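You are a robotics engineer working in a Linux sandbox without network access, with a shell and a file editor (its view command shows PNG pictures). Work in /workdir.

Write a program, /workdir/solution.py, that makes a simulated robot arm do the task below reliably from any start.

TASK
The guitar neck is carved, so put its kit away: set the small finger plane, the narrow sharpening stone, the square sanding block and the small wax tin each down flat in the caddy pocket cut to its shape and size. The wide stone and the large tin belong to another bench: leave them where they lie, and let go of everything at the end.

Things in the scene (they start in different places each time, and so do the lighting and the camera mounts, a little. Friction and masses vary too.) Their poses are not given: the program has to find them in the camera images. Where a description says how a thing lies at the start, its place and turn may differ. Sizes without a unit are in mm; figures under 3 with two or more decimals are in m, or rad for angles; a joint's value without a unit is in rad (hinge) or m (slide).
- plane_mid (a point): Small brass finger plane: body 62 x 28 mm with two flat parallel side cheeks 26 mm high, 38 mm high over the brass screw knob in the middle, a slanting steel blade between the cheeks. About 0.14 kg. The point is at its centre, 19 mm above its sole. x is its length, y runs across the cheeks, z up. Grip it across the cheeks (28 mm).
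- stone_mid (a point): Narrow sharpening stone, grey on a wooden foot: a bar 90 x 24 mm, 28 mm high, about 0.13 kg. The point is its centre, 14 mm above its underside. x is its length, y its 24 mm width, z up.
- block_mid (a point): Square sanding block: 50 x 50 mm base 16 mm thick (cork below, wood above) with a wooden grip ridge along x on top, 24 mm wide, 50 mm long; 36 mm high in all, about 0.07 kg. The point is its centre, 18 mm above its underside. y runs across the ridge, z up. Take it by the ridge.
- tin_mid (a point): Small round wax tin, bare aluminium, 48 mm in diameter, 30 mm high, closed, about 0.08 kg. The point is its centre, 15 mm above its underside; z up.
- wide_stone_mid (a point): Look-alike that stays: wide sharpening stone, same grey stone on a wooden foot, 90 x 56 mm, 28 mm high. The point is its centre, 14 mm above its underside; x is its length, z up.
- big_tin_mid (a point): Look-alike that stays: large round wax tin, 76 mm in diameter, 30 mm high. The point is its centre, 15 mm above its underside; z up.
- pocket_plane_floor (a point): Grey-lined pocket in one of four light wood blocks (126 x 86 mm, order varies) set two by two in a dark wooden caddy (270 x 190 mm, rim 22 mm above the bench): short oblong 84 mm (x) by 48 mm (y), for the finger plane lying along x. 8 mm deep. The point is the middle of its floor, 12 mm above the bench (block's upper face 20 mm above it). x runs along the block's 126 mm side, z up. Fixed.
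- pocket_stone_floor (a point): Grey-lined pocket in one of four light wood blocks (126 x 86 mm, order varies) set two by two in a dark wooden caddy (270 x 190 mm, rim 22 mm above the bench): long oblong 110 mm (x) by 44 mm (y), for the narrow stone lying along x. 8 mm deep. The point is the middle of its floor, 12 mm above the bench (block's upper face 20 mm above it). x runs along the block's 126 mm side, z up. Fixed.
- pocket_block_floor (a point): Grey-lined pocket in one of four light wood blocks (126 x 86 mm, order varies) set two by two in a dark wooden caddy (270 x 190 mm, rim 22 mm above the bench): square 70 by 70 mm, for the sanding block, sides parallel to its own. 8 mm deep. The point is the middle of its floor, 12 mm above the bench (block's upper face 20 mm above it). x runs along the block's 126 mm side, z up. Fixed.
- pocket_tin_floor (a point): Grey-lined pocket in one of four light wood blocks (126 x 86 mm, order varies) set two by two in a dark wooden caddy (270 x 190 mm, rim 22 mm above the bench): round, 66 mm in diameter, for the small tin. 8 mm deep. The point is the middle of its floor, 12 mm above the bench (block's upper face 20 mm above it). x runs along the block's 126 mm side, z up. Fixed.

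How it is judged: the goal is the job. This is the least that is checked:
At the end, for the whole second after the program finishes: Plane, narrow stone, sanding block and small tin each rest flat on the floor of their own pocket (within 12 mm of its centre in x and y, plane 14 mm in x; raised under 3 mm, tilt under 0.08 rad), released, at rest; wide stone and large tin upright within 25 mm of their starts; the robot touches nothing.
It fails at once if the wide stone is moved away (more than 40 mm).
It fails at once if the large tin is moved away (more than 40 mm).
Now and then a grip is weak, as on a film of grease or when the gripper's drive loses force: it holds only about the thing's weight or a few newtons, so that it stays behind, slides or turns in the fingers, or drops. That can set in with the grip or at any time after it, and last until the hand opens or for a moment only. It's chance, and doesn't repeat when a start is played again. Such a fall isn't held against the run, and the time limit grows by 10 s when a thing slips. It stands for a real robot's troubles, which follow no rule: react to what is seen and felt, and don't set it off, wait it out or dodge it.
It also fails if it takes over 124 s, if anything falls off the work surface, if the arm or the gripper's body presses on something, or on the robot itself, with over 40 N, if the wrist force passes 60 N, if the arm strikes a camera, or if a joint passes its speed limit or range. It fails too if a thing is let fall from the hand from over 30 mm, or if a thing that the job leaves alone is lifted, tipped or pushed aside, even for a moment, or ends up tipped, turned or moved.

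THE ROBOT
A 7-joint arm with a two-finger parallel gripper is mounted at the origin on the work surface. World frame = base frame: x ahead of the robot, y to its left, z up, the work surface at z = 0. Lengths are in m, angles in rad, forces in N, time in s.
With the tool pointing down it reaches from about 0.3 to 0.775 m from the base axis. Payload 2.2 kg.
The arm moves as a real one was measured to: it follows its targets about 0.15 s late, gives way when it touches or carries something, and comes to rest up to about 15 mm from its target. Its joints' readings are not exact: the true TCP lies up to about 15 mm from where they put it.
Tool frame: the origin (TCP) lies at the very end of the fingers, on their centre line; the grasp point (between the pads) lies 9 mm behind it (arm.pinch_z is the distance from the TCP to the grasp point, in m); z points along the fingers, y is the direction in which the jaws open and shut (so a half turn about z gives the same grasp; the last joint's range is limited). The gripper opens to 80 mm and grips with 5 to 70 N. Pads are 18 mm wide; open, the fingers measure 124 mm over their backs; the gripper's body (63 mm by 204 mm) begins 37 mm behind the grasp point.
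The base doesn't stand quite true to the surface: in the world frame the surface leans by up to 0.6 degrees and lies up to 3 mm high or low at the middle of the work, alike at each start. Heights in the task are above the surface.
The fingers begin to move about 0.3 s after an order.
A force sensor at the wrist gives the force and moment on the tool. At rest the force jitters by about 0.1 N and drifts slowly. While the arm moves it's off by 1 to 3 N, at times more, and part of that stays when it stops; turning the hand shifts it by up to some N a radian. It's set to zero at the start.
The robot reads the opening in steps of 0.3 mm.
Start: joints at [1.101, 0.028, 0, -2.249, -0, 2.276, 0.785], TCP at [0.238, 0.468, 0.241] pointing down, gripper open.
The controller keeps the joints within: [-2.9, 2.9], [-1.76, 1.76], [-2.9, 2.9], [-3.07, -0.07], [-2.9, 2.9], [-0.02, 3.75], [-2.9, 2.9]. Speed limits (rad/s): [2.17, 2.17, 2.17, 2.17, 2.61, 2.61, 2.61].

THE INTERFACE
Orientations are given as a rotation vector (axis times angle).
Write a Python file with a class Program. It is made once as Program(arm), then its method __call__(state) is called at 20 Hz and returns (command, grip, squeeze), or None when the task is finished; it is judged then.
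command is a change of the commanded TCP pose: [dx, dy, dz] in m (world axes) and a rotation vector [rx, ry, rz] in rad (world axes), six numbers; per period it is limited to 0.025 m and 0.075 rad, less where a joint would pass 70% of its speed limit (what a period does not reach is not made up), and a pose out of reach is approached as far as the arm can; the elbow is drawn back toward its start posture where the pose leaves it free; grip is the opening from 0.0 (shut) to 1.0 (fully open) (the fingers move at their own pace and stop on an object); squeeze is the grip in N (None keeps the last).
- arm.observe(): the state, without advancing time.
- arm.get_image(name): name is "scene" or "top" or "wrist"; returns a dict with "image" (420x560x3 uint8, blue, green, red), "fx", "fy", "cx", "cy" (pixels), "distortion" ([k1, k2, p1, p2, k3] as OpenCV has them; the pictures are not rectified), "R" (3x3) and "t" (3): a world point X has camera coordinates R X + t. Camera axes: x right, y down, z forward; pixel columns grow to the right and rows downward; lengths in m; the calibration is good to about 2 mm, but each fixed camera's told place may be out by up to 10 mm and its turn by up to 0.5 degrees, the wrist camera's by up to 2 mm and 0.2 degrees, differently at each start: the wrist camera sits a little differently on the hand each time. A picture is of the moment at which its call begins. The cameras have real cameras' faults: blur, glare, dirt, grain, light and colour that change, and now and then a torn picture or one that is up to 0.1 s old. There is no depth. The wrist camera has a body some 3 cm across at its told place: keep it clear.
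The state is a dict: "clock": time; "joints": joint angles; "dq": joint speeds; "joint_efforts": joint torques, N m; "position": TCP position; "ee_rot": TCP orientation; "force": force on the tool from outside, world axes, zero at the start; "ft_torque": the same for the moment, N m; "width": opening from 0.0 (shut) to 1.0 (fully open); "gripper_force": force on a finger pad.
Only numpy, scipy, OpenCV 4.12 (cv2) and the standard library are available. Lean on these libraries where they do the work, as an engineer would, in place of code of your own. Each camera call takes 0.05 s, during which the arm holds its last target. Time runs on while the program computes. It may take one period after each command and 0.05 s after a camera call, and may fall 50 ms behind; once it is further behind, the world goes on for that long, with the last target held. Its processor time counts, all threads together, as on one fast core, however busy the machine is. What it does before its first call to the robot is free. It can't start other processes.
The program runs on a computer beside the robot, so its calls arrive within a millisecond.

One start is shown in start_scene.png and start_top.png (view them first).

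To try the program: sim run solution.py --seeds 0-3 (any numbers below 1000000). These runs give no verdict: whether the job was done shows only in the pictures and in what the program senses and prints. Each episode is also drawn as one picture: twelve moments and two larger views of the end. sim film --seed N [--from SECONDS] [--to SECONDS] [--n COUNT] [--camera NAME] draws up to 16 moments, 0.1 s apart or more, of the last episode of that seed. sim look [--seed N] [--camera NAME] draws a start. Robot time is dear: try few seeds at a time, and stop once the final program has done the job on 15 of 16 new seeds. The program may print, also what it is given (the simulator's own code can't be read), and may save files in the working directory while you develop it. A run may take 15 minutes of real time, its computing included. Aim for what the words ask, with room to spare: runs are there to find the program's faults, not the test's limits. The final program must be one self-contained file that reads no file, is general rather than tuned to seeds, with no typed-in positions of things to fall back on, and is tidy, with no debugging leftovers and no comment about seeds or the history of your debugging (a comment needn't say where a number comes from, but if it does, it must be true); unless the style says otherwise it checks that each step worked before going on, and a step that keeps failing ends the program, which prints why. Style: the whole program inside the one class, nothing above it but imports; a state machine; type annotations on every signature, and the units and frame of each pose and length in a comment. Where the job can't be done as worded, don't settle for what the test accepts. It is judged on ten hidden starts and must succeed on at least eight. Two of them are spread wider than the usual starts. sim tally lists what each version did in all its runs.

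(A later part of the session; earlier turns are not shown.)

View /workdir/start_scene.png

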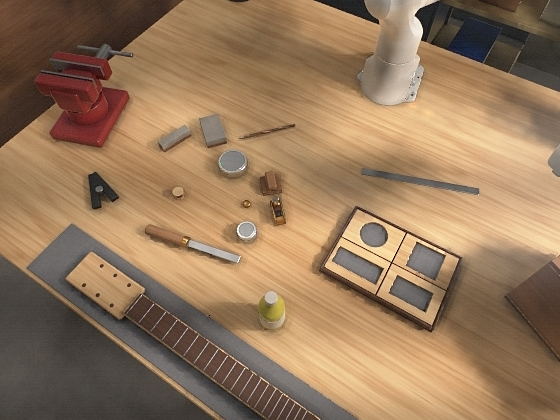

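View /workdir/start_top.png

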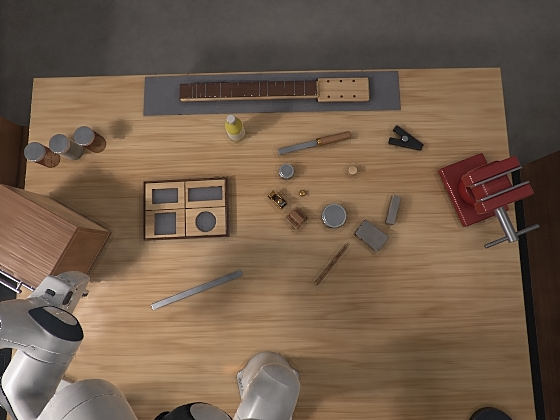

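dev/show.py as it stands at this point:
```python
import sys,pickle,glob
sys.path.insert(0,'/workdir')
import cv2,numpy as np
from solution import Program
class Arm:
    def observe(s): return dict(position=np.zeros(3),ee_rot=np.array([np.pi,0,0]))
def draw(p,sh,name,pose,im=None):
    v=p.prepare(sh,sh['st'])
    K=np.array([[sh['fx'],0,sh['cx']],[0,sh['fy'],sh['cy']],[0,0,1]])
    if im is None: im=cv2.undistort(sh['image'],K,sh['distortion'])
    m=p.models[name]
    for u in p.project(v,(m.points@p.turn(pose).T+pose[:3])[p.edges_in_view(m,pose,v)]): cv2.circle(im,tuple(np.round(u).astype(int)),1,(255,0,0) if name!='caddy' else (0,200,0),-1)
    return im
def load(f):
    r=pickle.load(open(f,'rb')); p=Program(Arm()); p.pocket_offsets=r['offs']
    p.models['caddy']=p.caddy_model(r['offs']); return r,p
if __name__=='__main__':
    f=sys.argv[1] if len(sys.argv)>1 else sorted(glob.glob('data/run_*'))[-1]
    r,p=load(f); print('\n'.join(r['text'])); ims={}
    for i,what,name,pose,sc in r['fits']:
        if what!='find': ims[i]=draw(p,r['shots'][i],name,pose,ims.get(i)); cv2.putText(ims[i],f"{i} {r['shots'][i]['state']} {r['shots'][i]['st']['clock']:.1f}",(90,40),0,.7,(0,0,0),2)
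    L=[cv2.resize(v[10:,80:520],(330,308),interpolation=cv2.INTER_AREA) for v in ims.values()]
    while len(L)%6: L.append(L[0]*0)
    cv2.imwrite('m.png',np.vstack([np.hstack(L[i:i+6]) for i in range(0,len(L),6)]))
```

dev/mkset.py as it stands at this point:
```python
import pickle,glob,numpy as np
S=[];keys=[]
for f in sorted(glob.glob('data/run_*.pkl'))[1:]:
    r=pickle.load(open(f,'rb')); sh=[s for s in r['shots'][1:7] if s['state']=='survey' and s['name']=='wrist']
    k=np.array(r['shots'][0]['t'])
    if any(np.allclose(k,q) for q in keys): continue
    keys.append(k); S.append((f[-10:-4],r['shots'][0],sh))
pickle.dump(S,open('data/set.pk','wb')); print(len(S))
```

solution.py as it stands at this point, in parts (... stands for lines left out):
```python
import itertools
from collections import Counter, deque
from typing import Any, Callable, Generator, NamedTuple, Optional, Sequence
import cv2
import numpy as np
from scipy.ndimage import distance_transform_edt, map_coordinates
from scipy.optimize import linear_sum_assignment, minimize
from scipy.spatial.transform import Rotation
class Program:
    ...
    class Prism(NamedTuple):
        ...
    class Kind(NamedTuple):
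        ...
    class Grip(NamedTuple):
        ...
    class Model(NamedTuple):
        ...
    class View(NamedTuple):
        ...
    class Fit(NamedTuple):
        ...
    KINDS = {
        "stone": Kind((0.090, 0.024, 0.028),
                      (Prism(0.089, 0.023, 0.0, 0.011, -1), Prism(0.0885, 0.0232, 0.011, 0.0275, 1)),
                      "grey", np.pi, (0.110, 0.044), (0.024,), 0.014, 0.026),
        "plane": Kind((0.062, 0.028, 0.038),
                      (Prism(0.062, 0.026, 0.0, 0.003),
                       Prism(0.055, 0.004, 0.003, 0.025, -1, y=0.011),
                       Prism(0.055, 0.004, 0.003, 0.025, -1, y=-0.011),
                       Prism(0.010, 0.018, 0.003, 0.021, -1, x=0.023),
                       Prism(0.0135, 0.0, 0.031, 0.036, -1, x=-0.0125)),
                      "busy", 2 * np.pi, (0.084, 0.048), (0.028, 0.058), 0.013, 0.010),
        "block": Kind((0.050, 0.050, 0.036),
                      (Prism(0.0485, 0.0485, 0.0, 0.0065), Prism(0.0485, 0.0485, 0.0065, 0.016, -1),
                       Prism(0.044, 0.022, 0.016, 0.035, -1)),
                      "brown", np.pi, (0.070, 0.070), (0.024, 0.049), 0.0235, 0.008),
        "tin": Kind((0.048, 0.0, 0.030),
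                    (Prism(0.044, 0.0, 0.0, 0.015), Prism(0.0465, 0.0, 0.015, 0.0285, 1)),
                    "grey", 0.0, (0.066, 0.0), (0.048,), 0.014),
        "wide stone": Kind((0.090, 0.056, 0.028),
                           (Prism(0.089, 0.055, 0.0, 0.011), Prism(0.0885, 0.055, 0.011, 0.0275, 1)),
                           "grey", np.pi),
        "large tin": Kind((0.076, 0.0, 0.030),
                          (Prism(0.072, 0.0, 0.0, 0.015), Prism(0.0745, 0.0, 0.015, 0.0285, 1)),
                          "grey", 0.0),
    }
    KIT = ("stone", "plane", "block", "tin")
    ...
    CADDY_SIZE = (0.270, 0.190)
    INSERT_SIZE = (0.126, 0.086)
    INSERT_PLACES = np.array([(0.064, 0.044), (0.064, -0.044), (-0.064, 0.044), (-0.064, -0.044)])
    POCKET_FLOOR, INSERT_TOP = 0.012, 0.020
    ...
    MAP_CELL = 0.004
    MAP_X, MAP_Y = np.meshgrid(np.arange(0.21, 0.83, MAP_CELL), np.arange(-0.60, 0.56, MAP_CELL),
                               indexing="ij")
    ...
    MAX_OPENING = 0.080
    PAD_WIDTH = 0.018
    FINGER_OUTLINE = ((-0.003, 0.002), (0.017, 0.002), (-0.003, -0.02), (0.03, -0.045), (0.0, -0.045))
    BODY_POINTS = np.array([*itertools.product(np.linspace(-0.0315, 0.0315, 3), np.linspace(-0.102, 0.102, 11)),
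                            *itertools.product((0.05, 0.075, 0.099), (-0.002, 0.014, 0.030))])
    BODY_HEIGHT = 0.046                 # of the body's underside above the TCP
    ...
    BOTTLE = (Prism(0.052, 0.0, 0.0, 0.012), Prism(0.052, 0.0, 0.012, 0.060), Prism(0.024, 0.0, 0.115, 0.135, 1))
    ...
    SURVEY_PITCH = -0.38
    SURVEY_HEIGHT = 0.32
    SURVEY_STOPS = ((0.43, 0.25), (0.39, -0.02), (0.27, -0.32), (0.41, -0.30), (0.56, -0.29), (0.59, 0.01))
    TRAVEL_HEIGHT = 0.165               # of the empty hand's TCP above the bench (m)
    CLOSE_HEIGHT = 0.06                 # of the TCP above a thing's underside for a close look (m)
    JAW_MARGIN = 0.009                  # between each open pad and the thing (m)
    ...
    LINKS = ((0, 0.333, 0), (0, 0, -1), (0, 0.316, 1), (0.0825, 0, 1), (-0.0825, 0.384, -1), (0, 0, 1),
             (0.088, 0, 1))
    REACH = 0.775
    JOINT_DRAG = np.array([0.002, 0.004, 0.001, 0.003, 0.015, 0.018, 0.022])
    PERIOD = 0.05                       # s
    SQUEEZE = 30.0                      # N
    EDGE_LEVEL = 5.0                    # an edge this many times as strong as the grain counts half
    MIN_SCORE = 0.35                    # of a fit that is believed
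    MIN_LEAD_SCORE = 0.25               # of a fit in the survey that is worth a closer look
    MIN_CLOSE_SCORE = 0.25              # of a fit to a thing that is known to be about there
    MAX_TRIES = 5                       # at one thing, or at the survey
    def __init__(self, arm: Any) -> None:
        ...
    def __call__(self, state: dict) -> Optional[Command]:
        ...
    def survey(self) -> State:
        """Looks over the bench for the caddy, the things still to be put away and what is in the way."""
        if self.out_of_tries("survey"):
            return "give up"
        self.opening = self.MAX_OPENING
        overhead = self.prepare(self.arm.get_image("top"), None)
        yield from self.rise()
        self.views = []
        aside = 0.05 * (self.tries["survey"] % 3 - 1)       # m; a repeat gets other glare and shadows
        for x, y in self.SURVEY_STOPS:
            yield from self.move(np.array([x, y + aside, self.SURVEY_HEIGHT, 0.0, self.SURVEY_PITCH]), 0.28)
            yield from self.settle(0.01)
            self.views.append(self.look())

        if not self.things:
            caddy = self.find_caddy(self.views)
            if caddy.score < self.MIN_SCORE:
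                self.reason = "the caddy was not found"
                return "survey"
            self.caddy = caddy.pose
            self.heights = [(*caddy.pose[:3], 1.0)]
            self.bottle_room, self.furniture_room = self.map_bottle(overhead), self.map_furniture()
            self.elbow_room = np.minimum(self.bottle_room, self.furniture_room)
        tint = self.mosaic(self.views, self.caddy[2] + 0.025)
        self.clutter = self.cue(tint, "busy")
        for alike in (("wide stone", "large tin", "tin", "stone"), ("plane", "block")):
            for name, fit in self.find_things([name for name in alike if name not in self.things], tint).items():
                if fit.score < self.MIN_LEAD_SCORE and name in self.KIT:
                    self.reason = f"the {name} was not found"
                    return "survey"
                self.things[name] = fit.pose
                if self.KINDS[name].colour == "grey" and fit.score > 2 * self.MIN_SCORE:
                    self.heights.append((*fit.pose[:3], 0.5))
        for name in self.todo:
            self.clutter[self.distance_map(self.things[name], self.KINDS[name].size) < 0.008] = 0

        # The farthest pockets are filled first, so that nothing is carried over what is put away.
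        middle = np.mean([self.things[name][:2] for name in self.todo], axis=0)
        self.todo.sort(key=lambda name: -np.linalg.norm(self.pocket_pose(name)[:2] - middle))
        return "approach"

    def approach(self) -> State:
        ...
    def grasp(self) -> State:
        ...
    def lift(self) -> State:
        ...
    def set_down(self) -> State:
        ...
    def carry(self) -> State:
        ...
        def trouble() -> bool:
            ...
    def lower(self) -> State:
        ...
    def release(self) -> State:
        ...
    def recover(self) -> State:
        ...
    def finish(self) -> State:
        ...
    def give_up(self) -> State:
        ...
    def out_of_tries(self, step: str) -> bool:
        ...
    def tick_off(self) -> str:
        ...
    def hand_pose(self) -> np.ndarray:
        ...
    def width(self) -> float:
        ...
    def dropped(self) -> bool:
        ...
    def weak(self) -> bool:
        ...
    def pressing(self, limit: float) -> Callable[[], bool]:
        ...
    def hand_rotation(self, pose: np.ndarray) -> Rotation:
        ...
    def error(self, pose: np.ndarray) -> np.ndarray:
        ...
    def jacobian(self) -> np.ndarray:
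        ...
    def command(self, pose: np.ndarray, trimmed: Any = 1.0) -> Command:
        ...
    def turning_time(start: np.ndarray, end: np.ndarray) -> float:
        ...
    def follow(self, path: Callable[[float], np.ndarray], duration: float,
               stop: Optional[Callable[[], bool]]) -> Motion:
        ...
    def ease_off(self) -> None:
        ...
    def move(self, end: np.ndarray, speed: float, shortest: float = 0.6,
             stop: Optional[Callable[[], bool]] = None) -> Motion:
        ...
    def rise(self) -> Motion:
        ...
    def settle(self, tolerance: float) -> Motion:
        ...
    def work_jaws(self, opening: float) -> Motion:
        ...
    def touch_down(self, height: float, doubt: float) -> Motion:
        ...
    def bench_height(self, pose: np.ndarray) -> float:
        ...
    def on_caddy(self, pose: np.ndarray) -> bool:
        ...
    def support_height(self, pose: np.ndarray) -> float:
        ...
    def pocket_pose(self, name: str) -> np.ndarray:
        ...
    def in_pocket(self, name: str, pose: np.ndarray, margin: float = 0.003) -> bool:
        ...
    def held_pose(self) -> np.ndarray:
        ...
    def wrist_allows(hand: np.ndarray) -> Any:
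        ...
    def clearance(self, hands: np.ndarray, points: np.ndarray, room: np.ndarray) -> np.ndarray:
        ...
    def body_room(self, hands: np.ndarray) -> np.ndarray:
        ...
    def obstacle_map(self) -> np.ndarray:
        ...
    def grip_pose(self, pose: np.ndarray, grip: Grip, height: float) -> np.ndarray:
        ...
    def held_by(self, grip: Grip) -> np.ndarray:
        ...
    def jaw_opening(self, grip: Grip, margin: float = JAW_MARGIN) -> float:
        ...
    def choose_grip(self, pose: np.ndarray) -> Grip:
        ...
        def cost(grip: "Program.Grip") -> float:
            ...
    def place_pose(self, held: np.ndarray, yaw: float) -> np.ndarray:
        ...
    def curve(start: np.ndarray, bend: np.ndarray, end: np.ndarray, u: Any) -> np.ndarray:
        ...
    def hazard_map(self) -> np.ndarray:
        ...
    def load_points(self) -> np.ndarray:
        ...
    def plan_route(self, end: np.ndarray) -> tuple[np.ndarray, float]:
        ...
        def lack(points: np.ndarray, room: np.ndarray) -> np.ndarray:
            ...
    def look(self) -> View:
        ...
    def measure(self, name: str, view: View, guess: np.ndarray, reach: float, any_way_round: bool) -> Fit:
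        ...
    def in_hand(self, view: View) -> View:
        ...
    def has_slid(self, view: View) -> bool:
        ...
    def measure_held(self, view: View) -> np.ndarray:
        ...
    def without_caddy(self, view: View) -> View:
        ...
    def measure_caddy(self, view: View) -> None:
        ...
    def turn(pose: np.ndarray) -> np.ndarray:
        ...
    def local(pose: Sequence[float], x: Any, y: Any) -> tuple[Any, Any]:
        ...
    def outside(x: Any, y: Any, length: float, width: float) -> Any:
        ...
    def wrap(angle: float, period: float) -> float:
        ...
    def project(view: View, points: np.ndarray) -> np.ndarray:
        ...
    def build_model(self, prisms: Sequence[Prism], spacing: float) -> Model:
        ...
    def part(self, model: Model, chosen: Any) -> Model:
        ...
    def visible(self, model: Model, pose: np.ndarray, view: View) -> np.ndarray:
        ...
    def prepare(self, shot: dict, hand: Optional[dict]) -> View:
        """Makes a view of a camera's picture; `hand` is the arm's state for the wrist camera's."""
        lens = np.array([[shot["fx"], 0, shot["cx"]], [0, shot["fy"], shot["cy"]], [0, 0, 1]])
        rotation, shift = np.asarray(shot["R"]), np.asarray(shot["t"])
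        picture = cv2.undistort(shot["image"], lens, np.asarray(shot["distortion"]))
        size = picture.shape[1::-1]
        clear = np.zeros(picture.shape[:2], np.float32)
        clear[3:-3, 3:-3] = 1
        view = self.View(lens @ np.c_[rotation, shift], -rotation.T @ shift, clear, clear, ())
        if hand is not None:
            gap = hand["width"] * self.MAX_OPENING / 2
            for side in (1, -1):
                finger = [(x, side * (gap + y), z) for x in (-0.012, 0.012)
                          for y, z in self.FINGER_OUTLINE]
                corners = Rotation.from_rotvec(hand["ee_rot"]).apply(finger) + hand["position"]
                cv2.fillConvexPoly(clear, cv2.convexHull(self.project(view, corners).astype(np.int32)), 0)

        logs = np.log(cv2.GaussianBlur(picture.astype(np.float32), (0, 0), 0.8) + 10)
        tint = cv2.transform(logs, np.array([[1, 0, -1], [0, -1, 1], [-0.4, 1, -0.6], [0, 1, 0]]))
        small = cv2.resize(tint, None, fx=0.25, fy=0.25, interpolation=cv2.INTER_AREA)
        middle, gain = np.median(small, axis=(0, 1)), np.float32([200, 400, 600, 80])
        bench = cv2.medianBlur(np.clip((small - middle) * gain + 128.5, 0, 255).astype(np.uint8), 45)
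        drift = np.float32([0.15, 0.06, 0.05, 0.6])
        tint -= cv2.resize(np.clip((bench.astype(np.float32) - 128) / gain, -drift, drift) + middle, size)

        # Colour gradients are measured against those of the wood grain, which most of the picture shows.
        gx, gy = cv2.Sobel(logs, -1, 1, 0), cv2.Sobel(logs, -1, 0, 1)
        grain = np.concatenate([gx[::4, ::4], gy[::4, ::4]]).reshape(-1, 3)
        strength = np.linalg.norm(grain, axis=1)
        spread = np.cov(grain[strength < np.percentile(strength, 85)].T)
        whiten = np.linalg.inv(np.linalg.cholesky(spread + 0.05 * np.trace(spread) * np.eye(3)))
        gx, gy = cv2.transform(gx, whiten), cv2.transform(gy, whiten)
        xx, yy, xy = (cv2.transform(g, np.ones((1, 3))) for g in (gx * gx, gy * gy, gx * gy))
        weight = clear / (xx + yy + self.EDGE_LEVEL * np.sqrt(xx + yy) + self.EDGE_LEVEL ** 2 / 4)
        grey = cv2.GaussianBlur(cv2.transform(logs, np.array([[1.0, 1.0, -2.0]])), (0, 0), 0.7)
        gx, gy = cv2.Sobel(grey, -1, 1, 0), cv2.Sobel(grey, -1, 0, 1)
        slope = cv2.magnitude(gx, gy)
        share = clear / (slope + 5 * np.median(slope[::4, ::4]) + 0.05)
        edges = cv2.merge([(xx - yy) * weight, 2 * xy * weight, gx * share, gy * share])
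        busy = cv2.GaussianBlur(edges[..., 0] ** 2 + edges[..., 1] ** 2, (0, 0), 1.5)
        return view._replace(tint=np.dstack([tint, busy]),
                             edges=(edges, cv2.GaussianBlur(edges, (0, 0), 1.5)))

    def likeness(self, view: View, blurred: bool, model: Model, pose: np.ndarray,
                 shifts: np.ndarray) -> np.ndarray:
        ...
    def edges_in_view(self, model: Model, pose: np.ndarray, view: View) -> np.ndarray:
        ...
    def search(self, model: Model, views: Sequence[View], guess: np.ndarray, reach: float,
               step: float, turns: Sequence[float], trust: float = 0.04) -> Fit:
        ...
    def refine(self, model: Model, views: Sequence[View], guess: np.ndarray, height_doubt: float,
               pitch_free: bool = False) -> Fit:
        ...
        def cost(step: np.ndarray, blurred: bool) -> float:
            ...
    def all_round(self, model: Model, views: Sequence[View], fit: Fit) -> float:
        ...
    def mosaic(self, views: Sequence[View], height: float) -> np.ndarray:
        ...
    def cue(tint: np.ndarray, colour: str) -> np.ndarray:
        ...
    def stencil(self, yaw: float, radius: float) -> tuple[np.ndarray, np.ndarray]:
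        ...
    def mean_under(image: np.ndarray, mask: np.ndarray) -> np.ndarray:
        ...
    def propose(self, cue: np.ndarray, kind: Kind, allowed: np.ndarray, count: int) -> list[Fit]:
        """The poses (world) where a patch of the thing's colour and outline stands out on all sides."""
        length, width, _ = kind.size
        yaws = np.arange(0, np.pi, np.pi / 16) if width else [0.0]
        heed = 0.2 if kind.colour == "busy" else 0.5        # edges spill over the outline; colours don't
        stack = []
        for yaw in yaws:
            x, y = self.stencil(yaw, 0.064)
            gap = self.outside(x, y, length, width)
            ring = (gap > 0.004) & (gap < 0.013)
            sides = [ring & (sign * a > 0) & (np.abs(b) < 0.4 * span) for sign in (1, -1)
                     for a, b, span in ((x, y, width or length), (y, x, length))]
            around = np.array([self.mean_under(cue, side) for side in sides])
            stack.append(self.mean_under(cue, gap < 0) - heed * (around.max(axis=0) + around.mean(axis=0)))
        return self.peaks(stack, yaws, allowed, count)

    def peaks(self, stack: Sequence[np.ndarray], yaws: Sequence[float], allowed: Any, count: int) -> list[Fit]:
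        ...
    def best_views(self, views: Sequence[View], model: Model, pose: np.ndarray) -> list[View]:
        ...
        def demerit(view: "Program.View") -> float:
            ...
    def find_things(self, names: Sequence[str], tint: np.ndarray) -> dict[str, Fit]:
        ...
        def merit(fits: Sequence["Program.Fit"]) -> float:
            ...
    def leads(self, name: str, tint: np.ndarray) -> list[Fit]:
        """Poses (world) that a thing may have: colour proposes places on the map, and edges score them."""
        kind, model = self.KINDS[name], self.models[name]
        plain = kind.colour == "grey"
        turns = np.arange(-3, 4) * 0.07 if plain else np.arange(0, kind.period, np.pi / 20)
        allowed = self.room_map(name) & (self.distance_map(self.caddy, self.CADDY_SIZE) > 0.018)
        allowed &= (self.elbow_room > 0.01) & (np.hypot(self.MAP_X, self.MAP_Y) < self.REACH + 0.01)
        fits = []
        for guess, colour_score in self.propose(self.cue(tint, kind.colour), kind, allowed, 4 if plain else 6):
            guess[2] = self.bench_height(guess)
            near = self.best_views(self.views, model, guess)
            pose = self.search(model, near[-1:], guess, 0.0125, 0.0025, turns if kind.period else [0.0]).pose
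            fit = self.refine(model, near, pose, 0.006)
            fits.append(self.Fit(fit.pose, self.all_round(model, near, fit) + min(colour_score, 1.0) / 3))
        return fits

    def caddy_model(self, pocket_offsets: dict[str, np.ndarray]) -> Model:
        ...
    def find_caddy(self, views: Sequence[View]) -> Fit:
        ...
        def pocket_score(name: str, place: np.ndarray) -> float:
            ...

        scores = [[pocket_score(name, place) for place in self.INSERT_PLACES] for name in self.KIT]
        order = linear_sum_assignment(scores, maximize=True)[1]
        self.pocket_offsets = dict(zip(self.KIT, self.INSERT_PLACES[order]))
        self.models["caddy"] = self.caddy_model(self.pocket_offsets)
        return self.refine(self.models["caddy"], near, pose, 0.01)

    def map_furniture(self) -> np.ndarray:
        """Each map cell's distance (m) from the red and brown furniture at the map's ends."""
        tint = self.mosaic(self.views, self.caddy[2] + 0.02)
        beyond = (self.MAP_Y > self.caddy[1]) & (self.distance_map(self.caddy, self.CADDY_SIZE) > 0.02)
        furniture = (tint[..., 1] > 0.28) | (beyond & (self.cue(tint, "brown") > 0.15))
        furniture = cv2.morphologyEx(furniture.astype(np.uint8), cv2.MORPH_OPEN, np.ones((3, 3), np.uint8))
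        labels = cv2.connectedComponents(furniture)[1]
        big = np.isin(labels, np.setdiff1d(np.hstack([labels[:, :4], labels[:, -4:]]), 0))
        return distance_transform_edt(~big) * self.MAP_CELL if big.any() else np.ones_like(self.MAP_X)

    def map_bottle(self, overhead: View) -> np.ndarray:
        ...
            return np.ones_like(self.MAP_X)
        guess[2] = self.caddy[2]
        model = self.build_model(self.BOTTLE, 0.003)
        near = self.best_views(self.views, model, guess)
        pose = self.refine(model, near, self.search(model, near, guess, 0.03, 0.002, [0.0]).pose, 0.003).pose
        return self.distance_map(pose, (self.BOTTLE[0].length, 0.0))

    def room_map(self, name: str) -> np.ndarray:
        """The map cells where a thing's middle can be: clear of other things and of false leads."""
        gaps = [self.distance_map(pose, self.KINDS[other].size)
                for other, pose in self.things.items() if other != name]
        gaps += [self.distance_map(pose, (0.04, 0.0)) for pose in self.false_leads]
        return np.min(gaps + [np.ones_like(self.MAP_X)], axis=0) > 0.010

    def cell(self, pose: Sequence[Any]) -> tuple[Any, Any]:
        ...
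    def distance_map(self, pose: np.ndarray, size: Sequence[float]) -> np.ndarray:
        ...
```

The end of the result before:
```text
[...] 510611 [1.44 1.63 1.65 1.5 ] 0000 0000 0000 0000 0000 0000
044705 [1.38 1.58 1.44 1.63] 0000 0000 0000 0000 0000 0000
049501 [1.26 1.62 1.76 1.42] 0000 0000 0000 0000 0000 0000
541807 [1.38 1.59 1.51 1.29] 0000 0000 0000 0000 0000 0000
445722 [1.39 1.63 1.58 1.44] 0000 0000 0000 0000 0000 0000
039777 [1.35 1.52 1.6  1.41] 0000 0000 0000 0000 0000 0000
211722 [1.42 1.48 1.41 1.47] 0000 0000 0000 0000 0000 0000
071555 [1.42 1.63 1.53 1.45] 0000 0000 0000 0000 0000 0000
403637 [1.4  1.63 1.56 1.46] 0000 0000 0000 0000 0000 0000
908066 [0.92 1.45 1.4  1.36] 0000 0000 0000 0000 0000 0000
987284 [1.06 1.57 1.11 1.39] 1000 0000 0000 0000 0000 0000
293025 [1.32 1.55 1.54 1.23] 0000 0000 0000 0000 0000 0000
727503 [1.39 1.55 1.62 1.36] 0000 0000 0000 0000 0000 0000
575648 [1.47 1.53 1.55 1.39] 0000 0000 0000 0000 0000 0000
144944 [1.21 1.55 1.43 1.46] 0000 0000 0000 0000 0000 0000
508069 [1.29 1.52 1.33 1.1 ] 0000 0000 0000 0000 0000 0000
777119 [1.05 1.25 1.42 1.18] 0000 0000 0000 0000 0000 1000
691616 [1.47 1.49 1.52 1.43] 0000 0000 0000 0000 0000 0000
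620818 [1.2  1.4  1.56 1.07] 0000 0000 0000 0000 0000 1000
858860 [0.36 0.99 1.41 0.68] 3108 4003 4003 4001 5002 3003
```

```bash
cd /workdir && cat > dev/t21.py <<'E'
import sys; sys.path.insert(0,'dev')
from show import *
np.set_printoptions(suppress=True,linewidth=200,precision=2)
n,top,sh=pickle.load(open('data/set.pk','rb'))[-1]
p=Program(Arm()); p.views=[p.prepare(s,s['st']) for s in sh]; L=[]
for k,g in(('wide stone',[.642,-.145,.004,np.radians(115),0]),('stone',[.568,-.014,.004,np.radians(131),0]),('large tin',[.468,-.071,.004,0,0])):
    g=np.array(g); m=p.models[k]; print(k,[[v is x for x in p.views].index(True) for v in p.best_views(p.views,m,g)])
    for i,v in enumerate(p.views):
        if p.edges_in_view(m,g,v).sum()<.8*p.visible(m,g,v).sum(): continue
        f=p.refine(m,[v],p.search(m,[v],g,.025,.002,np.arange(-6,7)*.05).pose,.002); print('  ',i,f.pose*[1e3,1e3,1e3,57,0],'%.2f %.2f'%(f.score,p.all_round(m,[v],f)))
        u=tuple(map(float,p.project(v,f.pose[:3]))); e=v.edges[0]
        L.append(np.vstack([cv2.getRectSubPix(x,(160,160),u) for x in(draw(p,sh[i],k,f.pose),cv2.cvtColor((np.hypot(e[...,0],e[...,1])*255).clip(0,255).astype(np.uint8),8),cv2.cvtColor((np.hypot(e[...,2],e[...,3])*255).clip(0,255).astype(np.uint8),8))]))
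cv2.imwrite('m.png',np.hstack(L))
E
python3 dev/t21.py
```

View /workdir/m.png

```text
wide stone [5, 4]
   1 [ 640.95 -137.16    4.3   119.32    0.  ] 0.75 0.65
   3 [ 639.04 -139.13    5.21  119.4     0.  ] 0.64 0.48
   4 [ 641.54 -134.91    1.58  120.4     0.  ] 0.58 0.50
   5 [ 640.58 -136.83    6.03  119.28    0.  ] 0.79 0.66
stone [1, 5]
   0 [569.33  -2.73   5.49 126.24   0.  ] 0.84 0.78
   1 [569.87  -3.79   4.98 126.41   0.  ] 0.72 0.59
   3 [555.56 -27.2    4.6  126.39   0.  ] 0.34 0.20
   4 [569.77 -44.87   4.39 126.41   0.  ] 0.46 0.24
   5 [569.47  -4.03   5.08 126.5    0.  ] 0.46 0.41
large tin [5, 1]
   1 [467.57 -71.61   5.23 -17.1    0.  ] 1.46 1.45
   2 [464.6  -76.31   4.3   11.4    0.  ] 0.67 0.54
   3 [468.76 -66.07   3.59 -17.1    0.  ] 0.39 0.28
   5 [457.11 -75.52   3.25 -14.25   0.  ] 0.46 0.33
```

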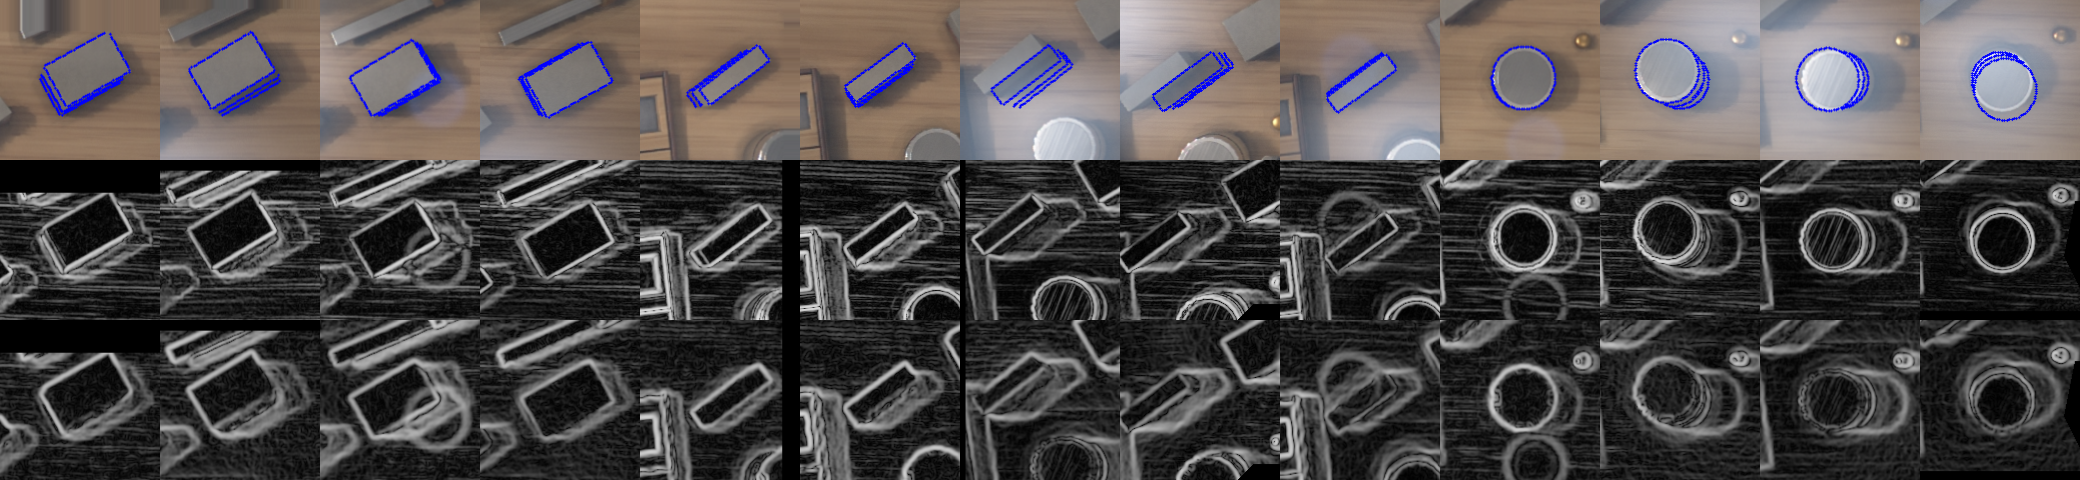

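```bash
cd /workdir && python3 - <<'E'
exec(open('dev/ed.py').read())
rep('''        logs = np.log(cv2.GaussianBlur(picture.astype(np.float32), (0, 0), 0.8) + 10)
''','''        # Glare lays a veil over the picture; its darkest parts show how thick that is at least.
        smooth = cv2.GaussianBlur(picture.astype(np.float32), (0, 0), 0.8)
        veil = max(0.0, np.percentile(shot["image"][::3, ::3], 0.5, axis=(0, 1)).min() - 15)
        logs = np.log(np.maximum(smooth - np.float32(veil), 0) + 10)
''')
rep('''        heed = 0.2 if kind.colour == "busy" else 0.5        # edges spill over the outline; colours don't
''','''        heed = 0.2 if kind.colour == "busy" else 0.3        # shadows and edges spill over the outline
''')
rep("allowed, 4 if plain else 6)","allowed, 6)")
rep("guess, 0.0125, 0.0025,","guess, 0.02 if plain else 0.0125, 0.0025,")
rep('''            pose = self.search(model, near[-1:], guess, 0.02 if plain else 0.0125, 0.0025, turns if kind.period else [0.0]).pose
''','''            pose = self.search(model, near[-1:], guess, reach, 0.0025, turns if kind.period else [0.0]).pose
''')
rep('''        turns = np.arange(-3, 4) * 0.07 if plain else np.arange(0, kind.period, np.pi / 20)
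''','''        turns = np.arange(-4, 5) * 0.07 if plain else np.arange(0, kind.period, np.pi / 20)
        reach = 0.0225 if plain else 0.0125
''')
between('''    def map_furniture(self)''','''    def room_map(''','''    def map_furniture(self, overhead: View) -> np.ndarray:
        """Each map cell's distance (m) from the red vise and the brown chest at the map's ends."""
        close, far = (self.mosaic(views, self.caddy[2] + 0.02) for views in (self.views, [overhead]))
        brown = cv2.GaussianBlur((close + far)[..., 1] - (close + far)[..., 2], (0, 0), 1.0) / 2
        beyond = (self.MAP_Y > self.caddy[1]) & (self.distance_map(self.caddy, self.CADDY_SIZE) > 0.03)
        furniture = (close[..., 1] > 0.28) | (beyond & (brown > 0.07))
        furniture = cv2.morphologyEx(furniture.astype(np.uint8), cv2.MORPH_OPEN, np.ones((3, 3), np.uint8))
        labels = cv2.connectedComponents(furniture)[1]
        big = np.isin(labels, np.setdiff1d(np.hstack([labels[:, :4], labels[:, -4:]]), 0))
        return distance_transform_edt(~big) * self.MAP_CELL if big.any() else np.ones_like(self.MAP_X)

    def map_bottle(self, overhead: View) -> np.ndarray:
        """Each map cell's distance (m) from the bottle; either camera's yellow may lead to its edges."""
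        model, fits = self.build_model(self.BOTTLE, 0.003), []
        for views in (self.views, [overhead]):
            yellow = self.cue(self.mosaic(views, 0.09), "yellow")
            blobs = self.mean_under(yellow, np.hypot(*self.stencil(0.0, 0.028)) < 0.028)
            (guess, colour_score), = self.peaks([blobs], [0.0], True, 1)
            if colour_score > 0.1:
                guess[2] = self.caddy[2]
                near = self.best_views(self.views, model, guess)
                fit = self.refine(model, near, self.search(model, near, guess, 0.036, 0.002, [0.0]).pose, 0.003)
                fits.append(self.Fit(fit.pose, fit.score + colour_score / 3))
        if not fits:
            return np.ones_like(self.MAP_X)
        return self.distance_map(max(fits, key=lambda fit: fit.score).pose, (self.BOTTLE[0].length, 0.0))

''')
rep("self.map_furniture()","self.map_furniture(overhead)")
save()
E
cat > dev/t22.py <<'E'
import sys,time; sys.path.insert(0,'dev')
from show import *
np.set_printoptions(suppress=True,linewidth=200,precision=2)
src=open('solution.py').read().replace("        if not fits:\n","        self.bf=fits; self.bm=model\n        if not fits:\n").replace("        return fits\n","        self.L[name]=fits\n        return fits\n")
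exec(src); k=int(sys.argv[1]); rows=[]
for n,top,sh in pickle.load(open('data/set.pk','rb'))[int(sys.argv[2]) if len(sys.argv)>2 else 0:][k::4]:
    p=Program(Arm()); p.L={}; t=time.process_time(); p.views=[p.prepare(s,s['st']) for s in sh]; c=p.find_caddy(p.views); p.caddy=c.pose; p.heights=[(*c.pose[:3],1)]; ov=p.prepare(top,None)
    fr=p.map_furniture(ov); p.elbow_room=np.minimum(fr,p.map_bottle(ov)); yy=p.MAP_Y[(fr==0)&(p.MAP_Y>0)]; vy=p.MAP_Y[(fr==0)&(p.MAP_Y<0)]
    tint=p.mosaic(p.views,c.pose[2]+.025); o=[]
    for g in (("wide stone", "large tin", "tin", "stone"), ("plane", "block")):
        for m,q in p.find_things(g,tint).items():
            p.things[m]=q.pose; o.append("%s %.2f/%.2f"%(m[:2],q.score,max([f.score for f in p.L[m] if np.hypot(*(f.pose-q.pose)[:2])>.04],default=0)))
    print(n,'c %.2f chest %.3f %4d vise %.3f bot'%(c.score,yy.min() if len(yy) else 0,len(yy),vy.max()),np.array([f.score for f in p.bf]),'%2.0f'%(np.hypot(*(p.bf[0].pose-p.bf[-1].pose)[:2])*1e3),*o,'t %.1f'%(time.process_time()-t))
    im=(np.dstack([p.cue(tint,k) for k in('grey','brown')]+[p.elbow_room<=0])*170).clip(0,255).astype(np.uint8)
    for m,v in p.things.items(): cv2.putText(im,m[:2],p.cell(v)[::-1],0,.35,(255,255,255))
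    cv2.putText(im,n,(0,10),0,.35,(255,255,255))
    pose=max(p.bf,key=lambda f:f.score).pose; v=p.best_views(p.views,p.bm,pose)[-1]; p.models['b']=p.bm; s=sh[[x is v for x in p.views].index(True)]; o=draw(p,s,'b',pose); u=p.project(v,pose[:3]+[0,0,.06])
    rows.append(np.hstack([im,cv2.getRectSubPix(o,(110,im.shape[0]),tuple(map(float,u)))]))
cv2.imwrite(f'dev/col{k}.png',np.vstack(rows))
E
cat > dev/t22.sh <<'E'
export OMP_NUM_THREADS=1 OPENBLAS_NUM_THREADS=1; for i in 0 1 2 3; do python3 dev/t22.py $i $1 > dev/o$i.txt & done; wait; cat dev/o[0123].txt
python3 -c "
import cv2,numpy as np; C=[cv2.imread(f'dev/col{k}.png') for k in range(4)]; h=max(len(c) for c in C); cv2.imwrite('m.png',np.hstack([np.pad(c,((0,h-len(c)),(0,0),(0,0))) for c in C]))"
E
bash dev/t22.sh
```

View /workdir/m.png

```text
850263 c 1.05 chest 0.504  502 vise -0.552 bot [0.89 0.85]  0 wi 1.54/0.46 la 1.56/0.46 ti 1.51/0.45 st 1.29/0.64 pl 0.82/0.46 bl 0.95/0.25 t 2.7
364765 c 0.92 chest 0.500  475 vise -0.552 bot [0.9  0.87]  0 wi 1.41/0.49 la 1.58/0.41 ti 1.83/0.49 st 1.28/0.67 pl 0.73/0.35 bl 0.84/0.24 t 3.4
187217 c 0.95 chest 0.460  781 vise -0.556 bot [0.78 0.78]  0 wi 1.28/0.43 la 1.68/0.63 ti 1.61/0.43 st 1.34/0.54 pl 0.70/0.42 bl 0.47/0.23 t 4.6
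245469 c 1.03 chest 0.508  301 vise -0.552 bot [0.82 0.92]  0 wi 1.40/0.49 la 1.60/0.47 ti 1.47/0.46 st 1.29/0.61 pl 0.70/0.39 bl 0.86/0.29 t 4.1
681521 c 1.03 chest 0.492  662 vise -0.556 bot [0.84 0.84]  0 wi 1.44/0.50 la 1.34/0.54 ti 1.70/0.46 st 1.38/0.63 pl 0.89/0.43 bl 0.78/0.37 t 3.9
375215 c 1.02 chest 0.492  639 vise -0.556 bot [0.87 0.87]  0 wi 1.40/0.48 la 1.68/0.41 ti 1.66/0.56 st 1.33/0.59 pl 0.75/0.70 bl 0.49/0.21 t 3.6
820830 c 1.11 chest 0.504  418 vise -0.556 bot [0.9  0.92]  0 wi 1.19/0.47 la 1.66/0.56 ti 1.59/0.46 st 1.47/0.63 pl 0.87/0.39 bl 0.83/0.17 t 3.9
447293 c 0.91 chest 0.488  655 vise -0.560 bot [0.83 0.84]  0 wi 1.44/0.54 la 1.47/0.53 ti 1.55/0.45 st 1.25/0.58 pl 0.75/0.46 bl 0.86/0.27 t 3.8
833456 c 0.93 chest 0.488  611 vise -0.556 bot [0.87 0.87]  0 wi 1.52/0.54 la 1.69/0.42 ti 1.53/0.48 st 1.43/0.61 pl 0.57/0.40 bl 0.75/0.30 t 3.7
656914 c 0.81 chest 0.428 1833 vise -0.552 bot [0.7  0.78]  0 wi 1.42/0.34 la 1.52/0.51 ti 1.32/0.41 st 1.16/0.51 pl 0.66/0.51 bl 0.61/0.48 t 2.7
455076 c 0.95 chest 0.496  611 vise -0.556 bot [0.84 0.81]  0 wi 1.34/0.49 la 1.51/0.45 ti 1.46/0.47 st 1.32/0.64 pl 0.78/0.40 bl 0.91/0.43 t 3.2
784778 c 1.01 chest 0.496  440 vise -0.556 bot [0.94 0.94]  0 wi 1.38/0.45 la 1.65/0.56 ti 1.70/0.45 st 1.49/0.61 pl 0.76/0.35 bl 0.69/0.21 t 4.4
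663266 c 0.94 chest 0.496  549 vise -0.556 bot [0.88 0.91]  0 wi 1.44/0.54 la 1.60/0.53 ti 1.52/0.47 st 1.49/0.61 pl 0.62/0.26 bl 0.90/0.21 t 4.2
331889 c 0.89 chest 0.504  443 vise -0.556 bot [0.84 0.87]  0 wi 1.47/0.44 la 1.47/0.42 ti 1.44/0.47 st 1.45/0.62 pl 0.61/0.27 bl 0.54/0.27 t 3.8
730384 c 0.92 chest 0.504  302 vise -0.552 bot [0.85 0.88]  0 wi 1.35/0.49 la 1.54/0.41 ti 1.63/0.40 st 1.26/0.57 pl 0.69/0.34 bl 0.71/0.27 t 3.4
961092 c 0.95 chest 0.504  352 vise -0.556 bot [0.86 0.79]  0 wi 1.47/0.48 la 1.51/0.50 ti 1.59/0.43 st 1.34/0.51 pl 0.65/0.39 bl 0.37/0.16 t 4.3
510611 c 1.05 chest 0.488  600 vise -0.556 bot [0.87 0.85]  0 wi 1.44/0.51 la 1.63/0.45 ti 1.65/0.47 st 1.50/0.48 pl 0.69/0.45 bl 0.89/0.16 t 4.1
044705 c 0.91 chest 0.496  340 vise -0.556 bot [0.89 0.89]  0 wi 1.38/0.53 la 1.58/0.46 ti 1.44/0.44 st 1.64/0.62 pl 0.62/0.50 bl 0.75/0.33 t 4.3
049501 c 0.77 chest 0.492  399 vise -0.556 bot [0.91 0.87]  0 wi 1.26/0.48 la 1.62/0.52 ti 1.75/0.55 st 1.41/0.58 pl 0.61/0.33 bl 0.92/0.37 t 3.9
541807 c 0.92 chest 0.492  449 vise -0.556 bot [0.7  0.76]  0 wi 1.38/0.52 la 1.58/0.42 ti 1.51/0.54 st 1.30/0.62 pl 0.75/0.27 bl 0.64/0.24 t 3.2
445722 c 0.95 chest 0.496  531 vise -0.556 bot [0.91 0.95]  0 wi 1.39/0.40 la 1.63/0.49 ti 1.58/0.59 st 1.44/0.64 pl 0.67/0.35 bl 0.94/0.25 t 4.6
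039777 c 0.96 chest 0.492  604 vise -0.556 bot [0.87 0.74]  0 wi 1.35/0.50 la 1.52/0.41 ti 1.60/0.42 st 1.41/0.53 pl 0.78/0.36 bl 0.83/0.26 t 4.5
211722 c 0.96 chest 0.492  533 vise -0.556 bot [0.83 0.88]  0 wi 1.42/0.48 la 1.48/0.48 ti 1.41/0.46 st 1.48/0.50 pl 0.88/0.38 bl 0.87/0.33 t 4.1
071555 c 0.91 chest 0.492  483 vise -0.556 bot [0.85 0.86]  0 wi 1.43/0.51 la 1.63/0.44 ti 1.53/0.50 st 1.46/0.44 pl 0.75/0.57 bl 0.57/0.22 t 3.9
403637 c 1.00 chest 0.500  532 vise -0.552 bot [0.98 1.  ]  0 wi 1.40/0.45 la 1.63/0.56 ti 1.56/0.49 st 1.46/0.66 pl 0.77/0.41 bl 0.47/0.23 t 4.1
908066 c 0.87 chest 0.472  492 vise -0.556 bot [0.88]  0 wi 0.92/0.43 la 1.45/0.48 ti 1.41/0.43 st 1.35/0.57 pl 0.84/0.34 bl 0.73/0.21 t 3.5
987284 c 1.06 chest 0.508  374 vise -0.552 bot [0.57]  0 wi 1.01/0.71 la 1.60/0.77 ti 1.10/0.50 st 1.41/0.47 pl 0.86/0.36 bl 1.05/0.29 t 3.7
293025 c 0.82 chest 0.488  635 vise -0.556 bot [0.84 0.82]  0 wi 1.32/0.56 la 1.55/0.37 ti 1.54/0.42 st 1.23/0.49 pl 0.69/0.29 bl 0.57/0.21 t 3.7
727503 c 0.97 chest 0.480  675 vise -0.556 bot [0.83 0.85]  0 wi 1.39/0.40 la 1.55/0.49 ti 1.62/0.46 st 1.35/0.63 pl 0.70/0.42 bl 0.74/0.31 t 4.3
575648 c 1.01 chest 0.488  462 vise -0.556 bot [0.93 0.89]  0 wi 1.46/0.46 la 1.52/0.46 ti 1.55/0.47 st 1.39/0.50 pl 0.78/0.39 bl 0.82/0.21 t 4.4
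144944 c 0.85 chest 0.500  404 vise -0.556 bot [0.8  0.85]  0 wi 1.20/0.48 la 1.54/0.47 ti 1.43/0.50 st 1.46/0.56 pl 0.73/0.45 bl 0.83/0.20 t 4.4
508069 c 0.90 chest 0.480  642 vise -0.556 bot [0.74 0.74]  0 wi 1.29/0.44 la 1.52/0.31 ti 1.33/0.40 st 1.13/0.61 pl 0.66/0.36 bl 0.62/0.25 t 4.0
777119 c 0.81 chest 0.456 1452 vise -0.552 bot [0.67 0.68]  0 wi 1.07/0.41 la 1.25/0.33 ti 1.42/0.43 st 1.19/0.46 pl 0.54/0.33 bl 0.54/0.26 t 4.0
691616 c 0.93 chest 0.496  638 vise -0.556 bot [0.91 0.9 ]  0 wi 1.47/0.54 la 1.49/0.50 ti 1.52/0.47 st 1.43/0.61 pl 0.66/0.27 bl 0.58/0.30 t 3.6
620818 c 0.86 chest 0.492  548 vise -0.552 bot [0.81 0.83]  0 wi 1.20/0.52 la 1.40/0.39 ti 1.56/0.44 st 1.08/0.49 pl 0.72/0.33 bl 0.71/0.19 t 3.1
858860 c 1.02 chest 0.504  423 vise -0.556 bot [0.84 0.89]  0 wi 0.87/0.45 la 0.95/0.49 ti 1.44/0.53 st 0.71/0.43 pl 1.11/0.44 bl 0.82/0.14 t 3.5
```

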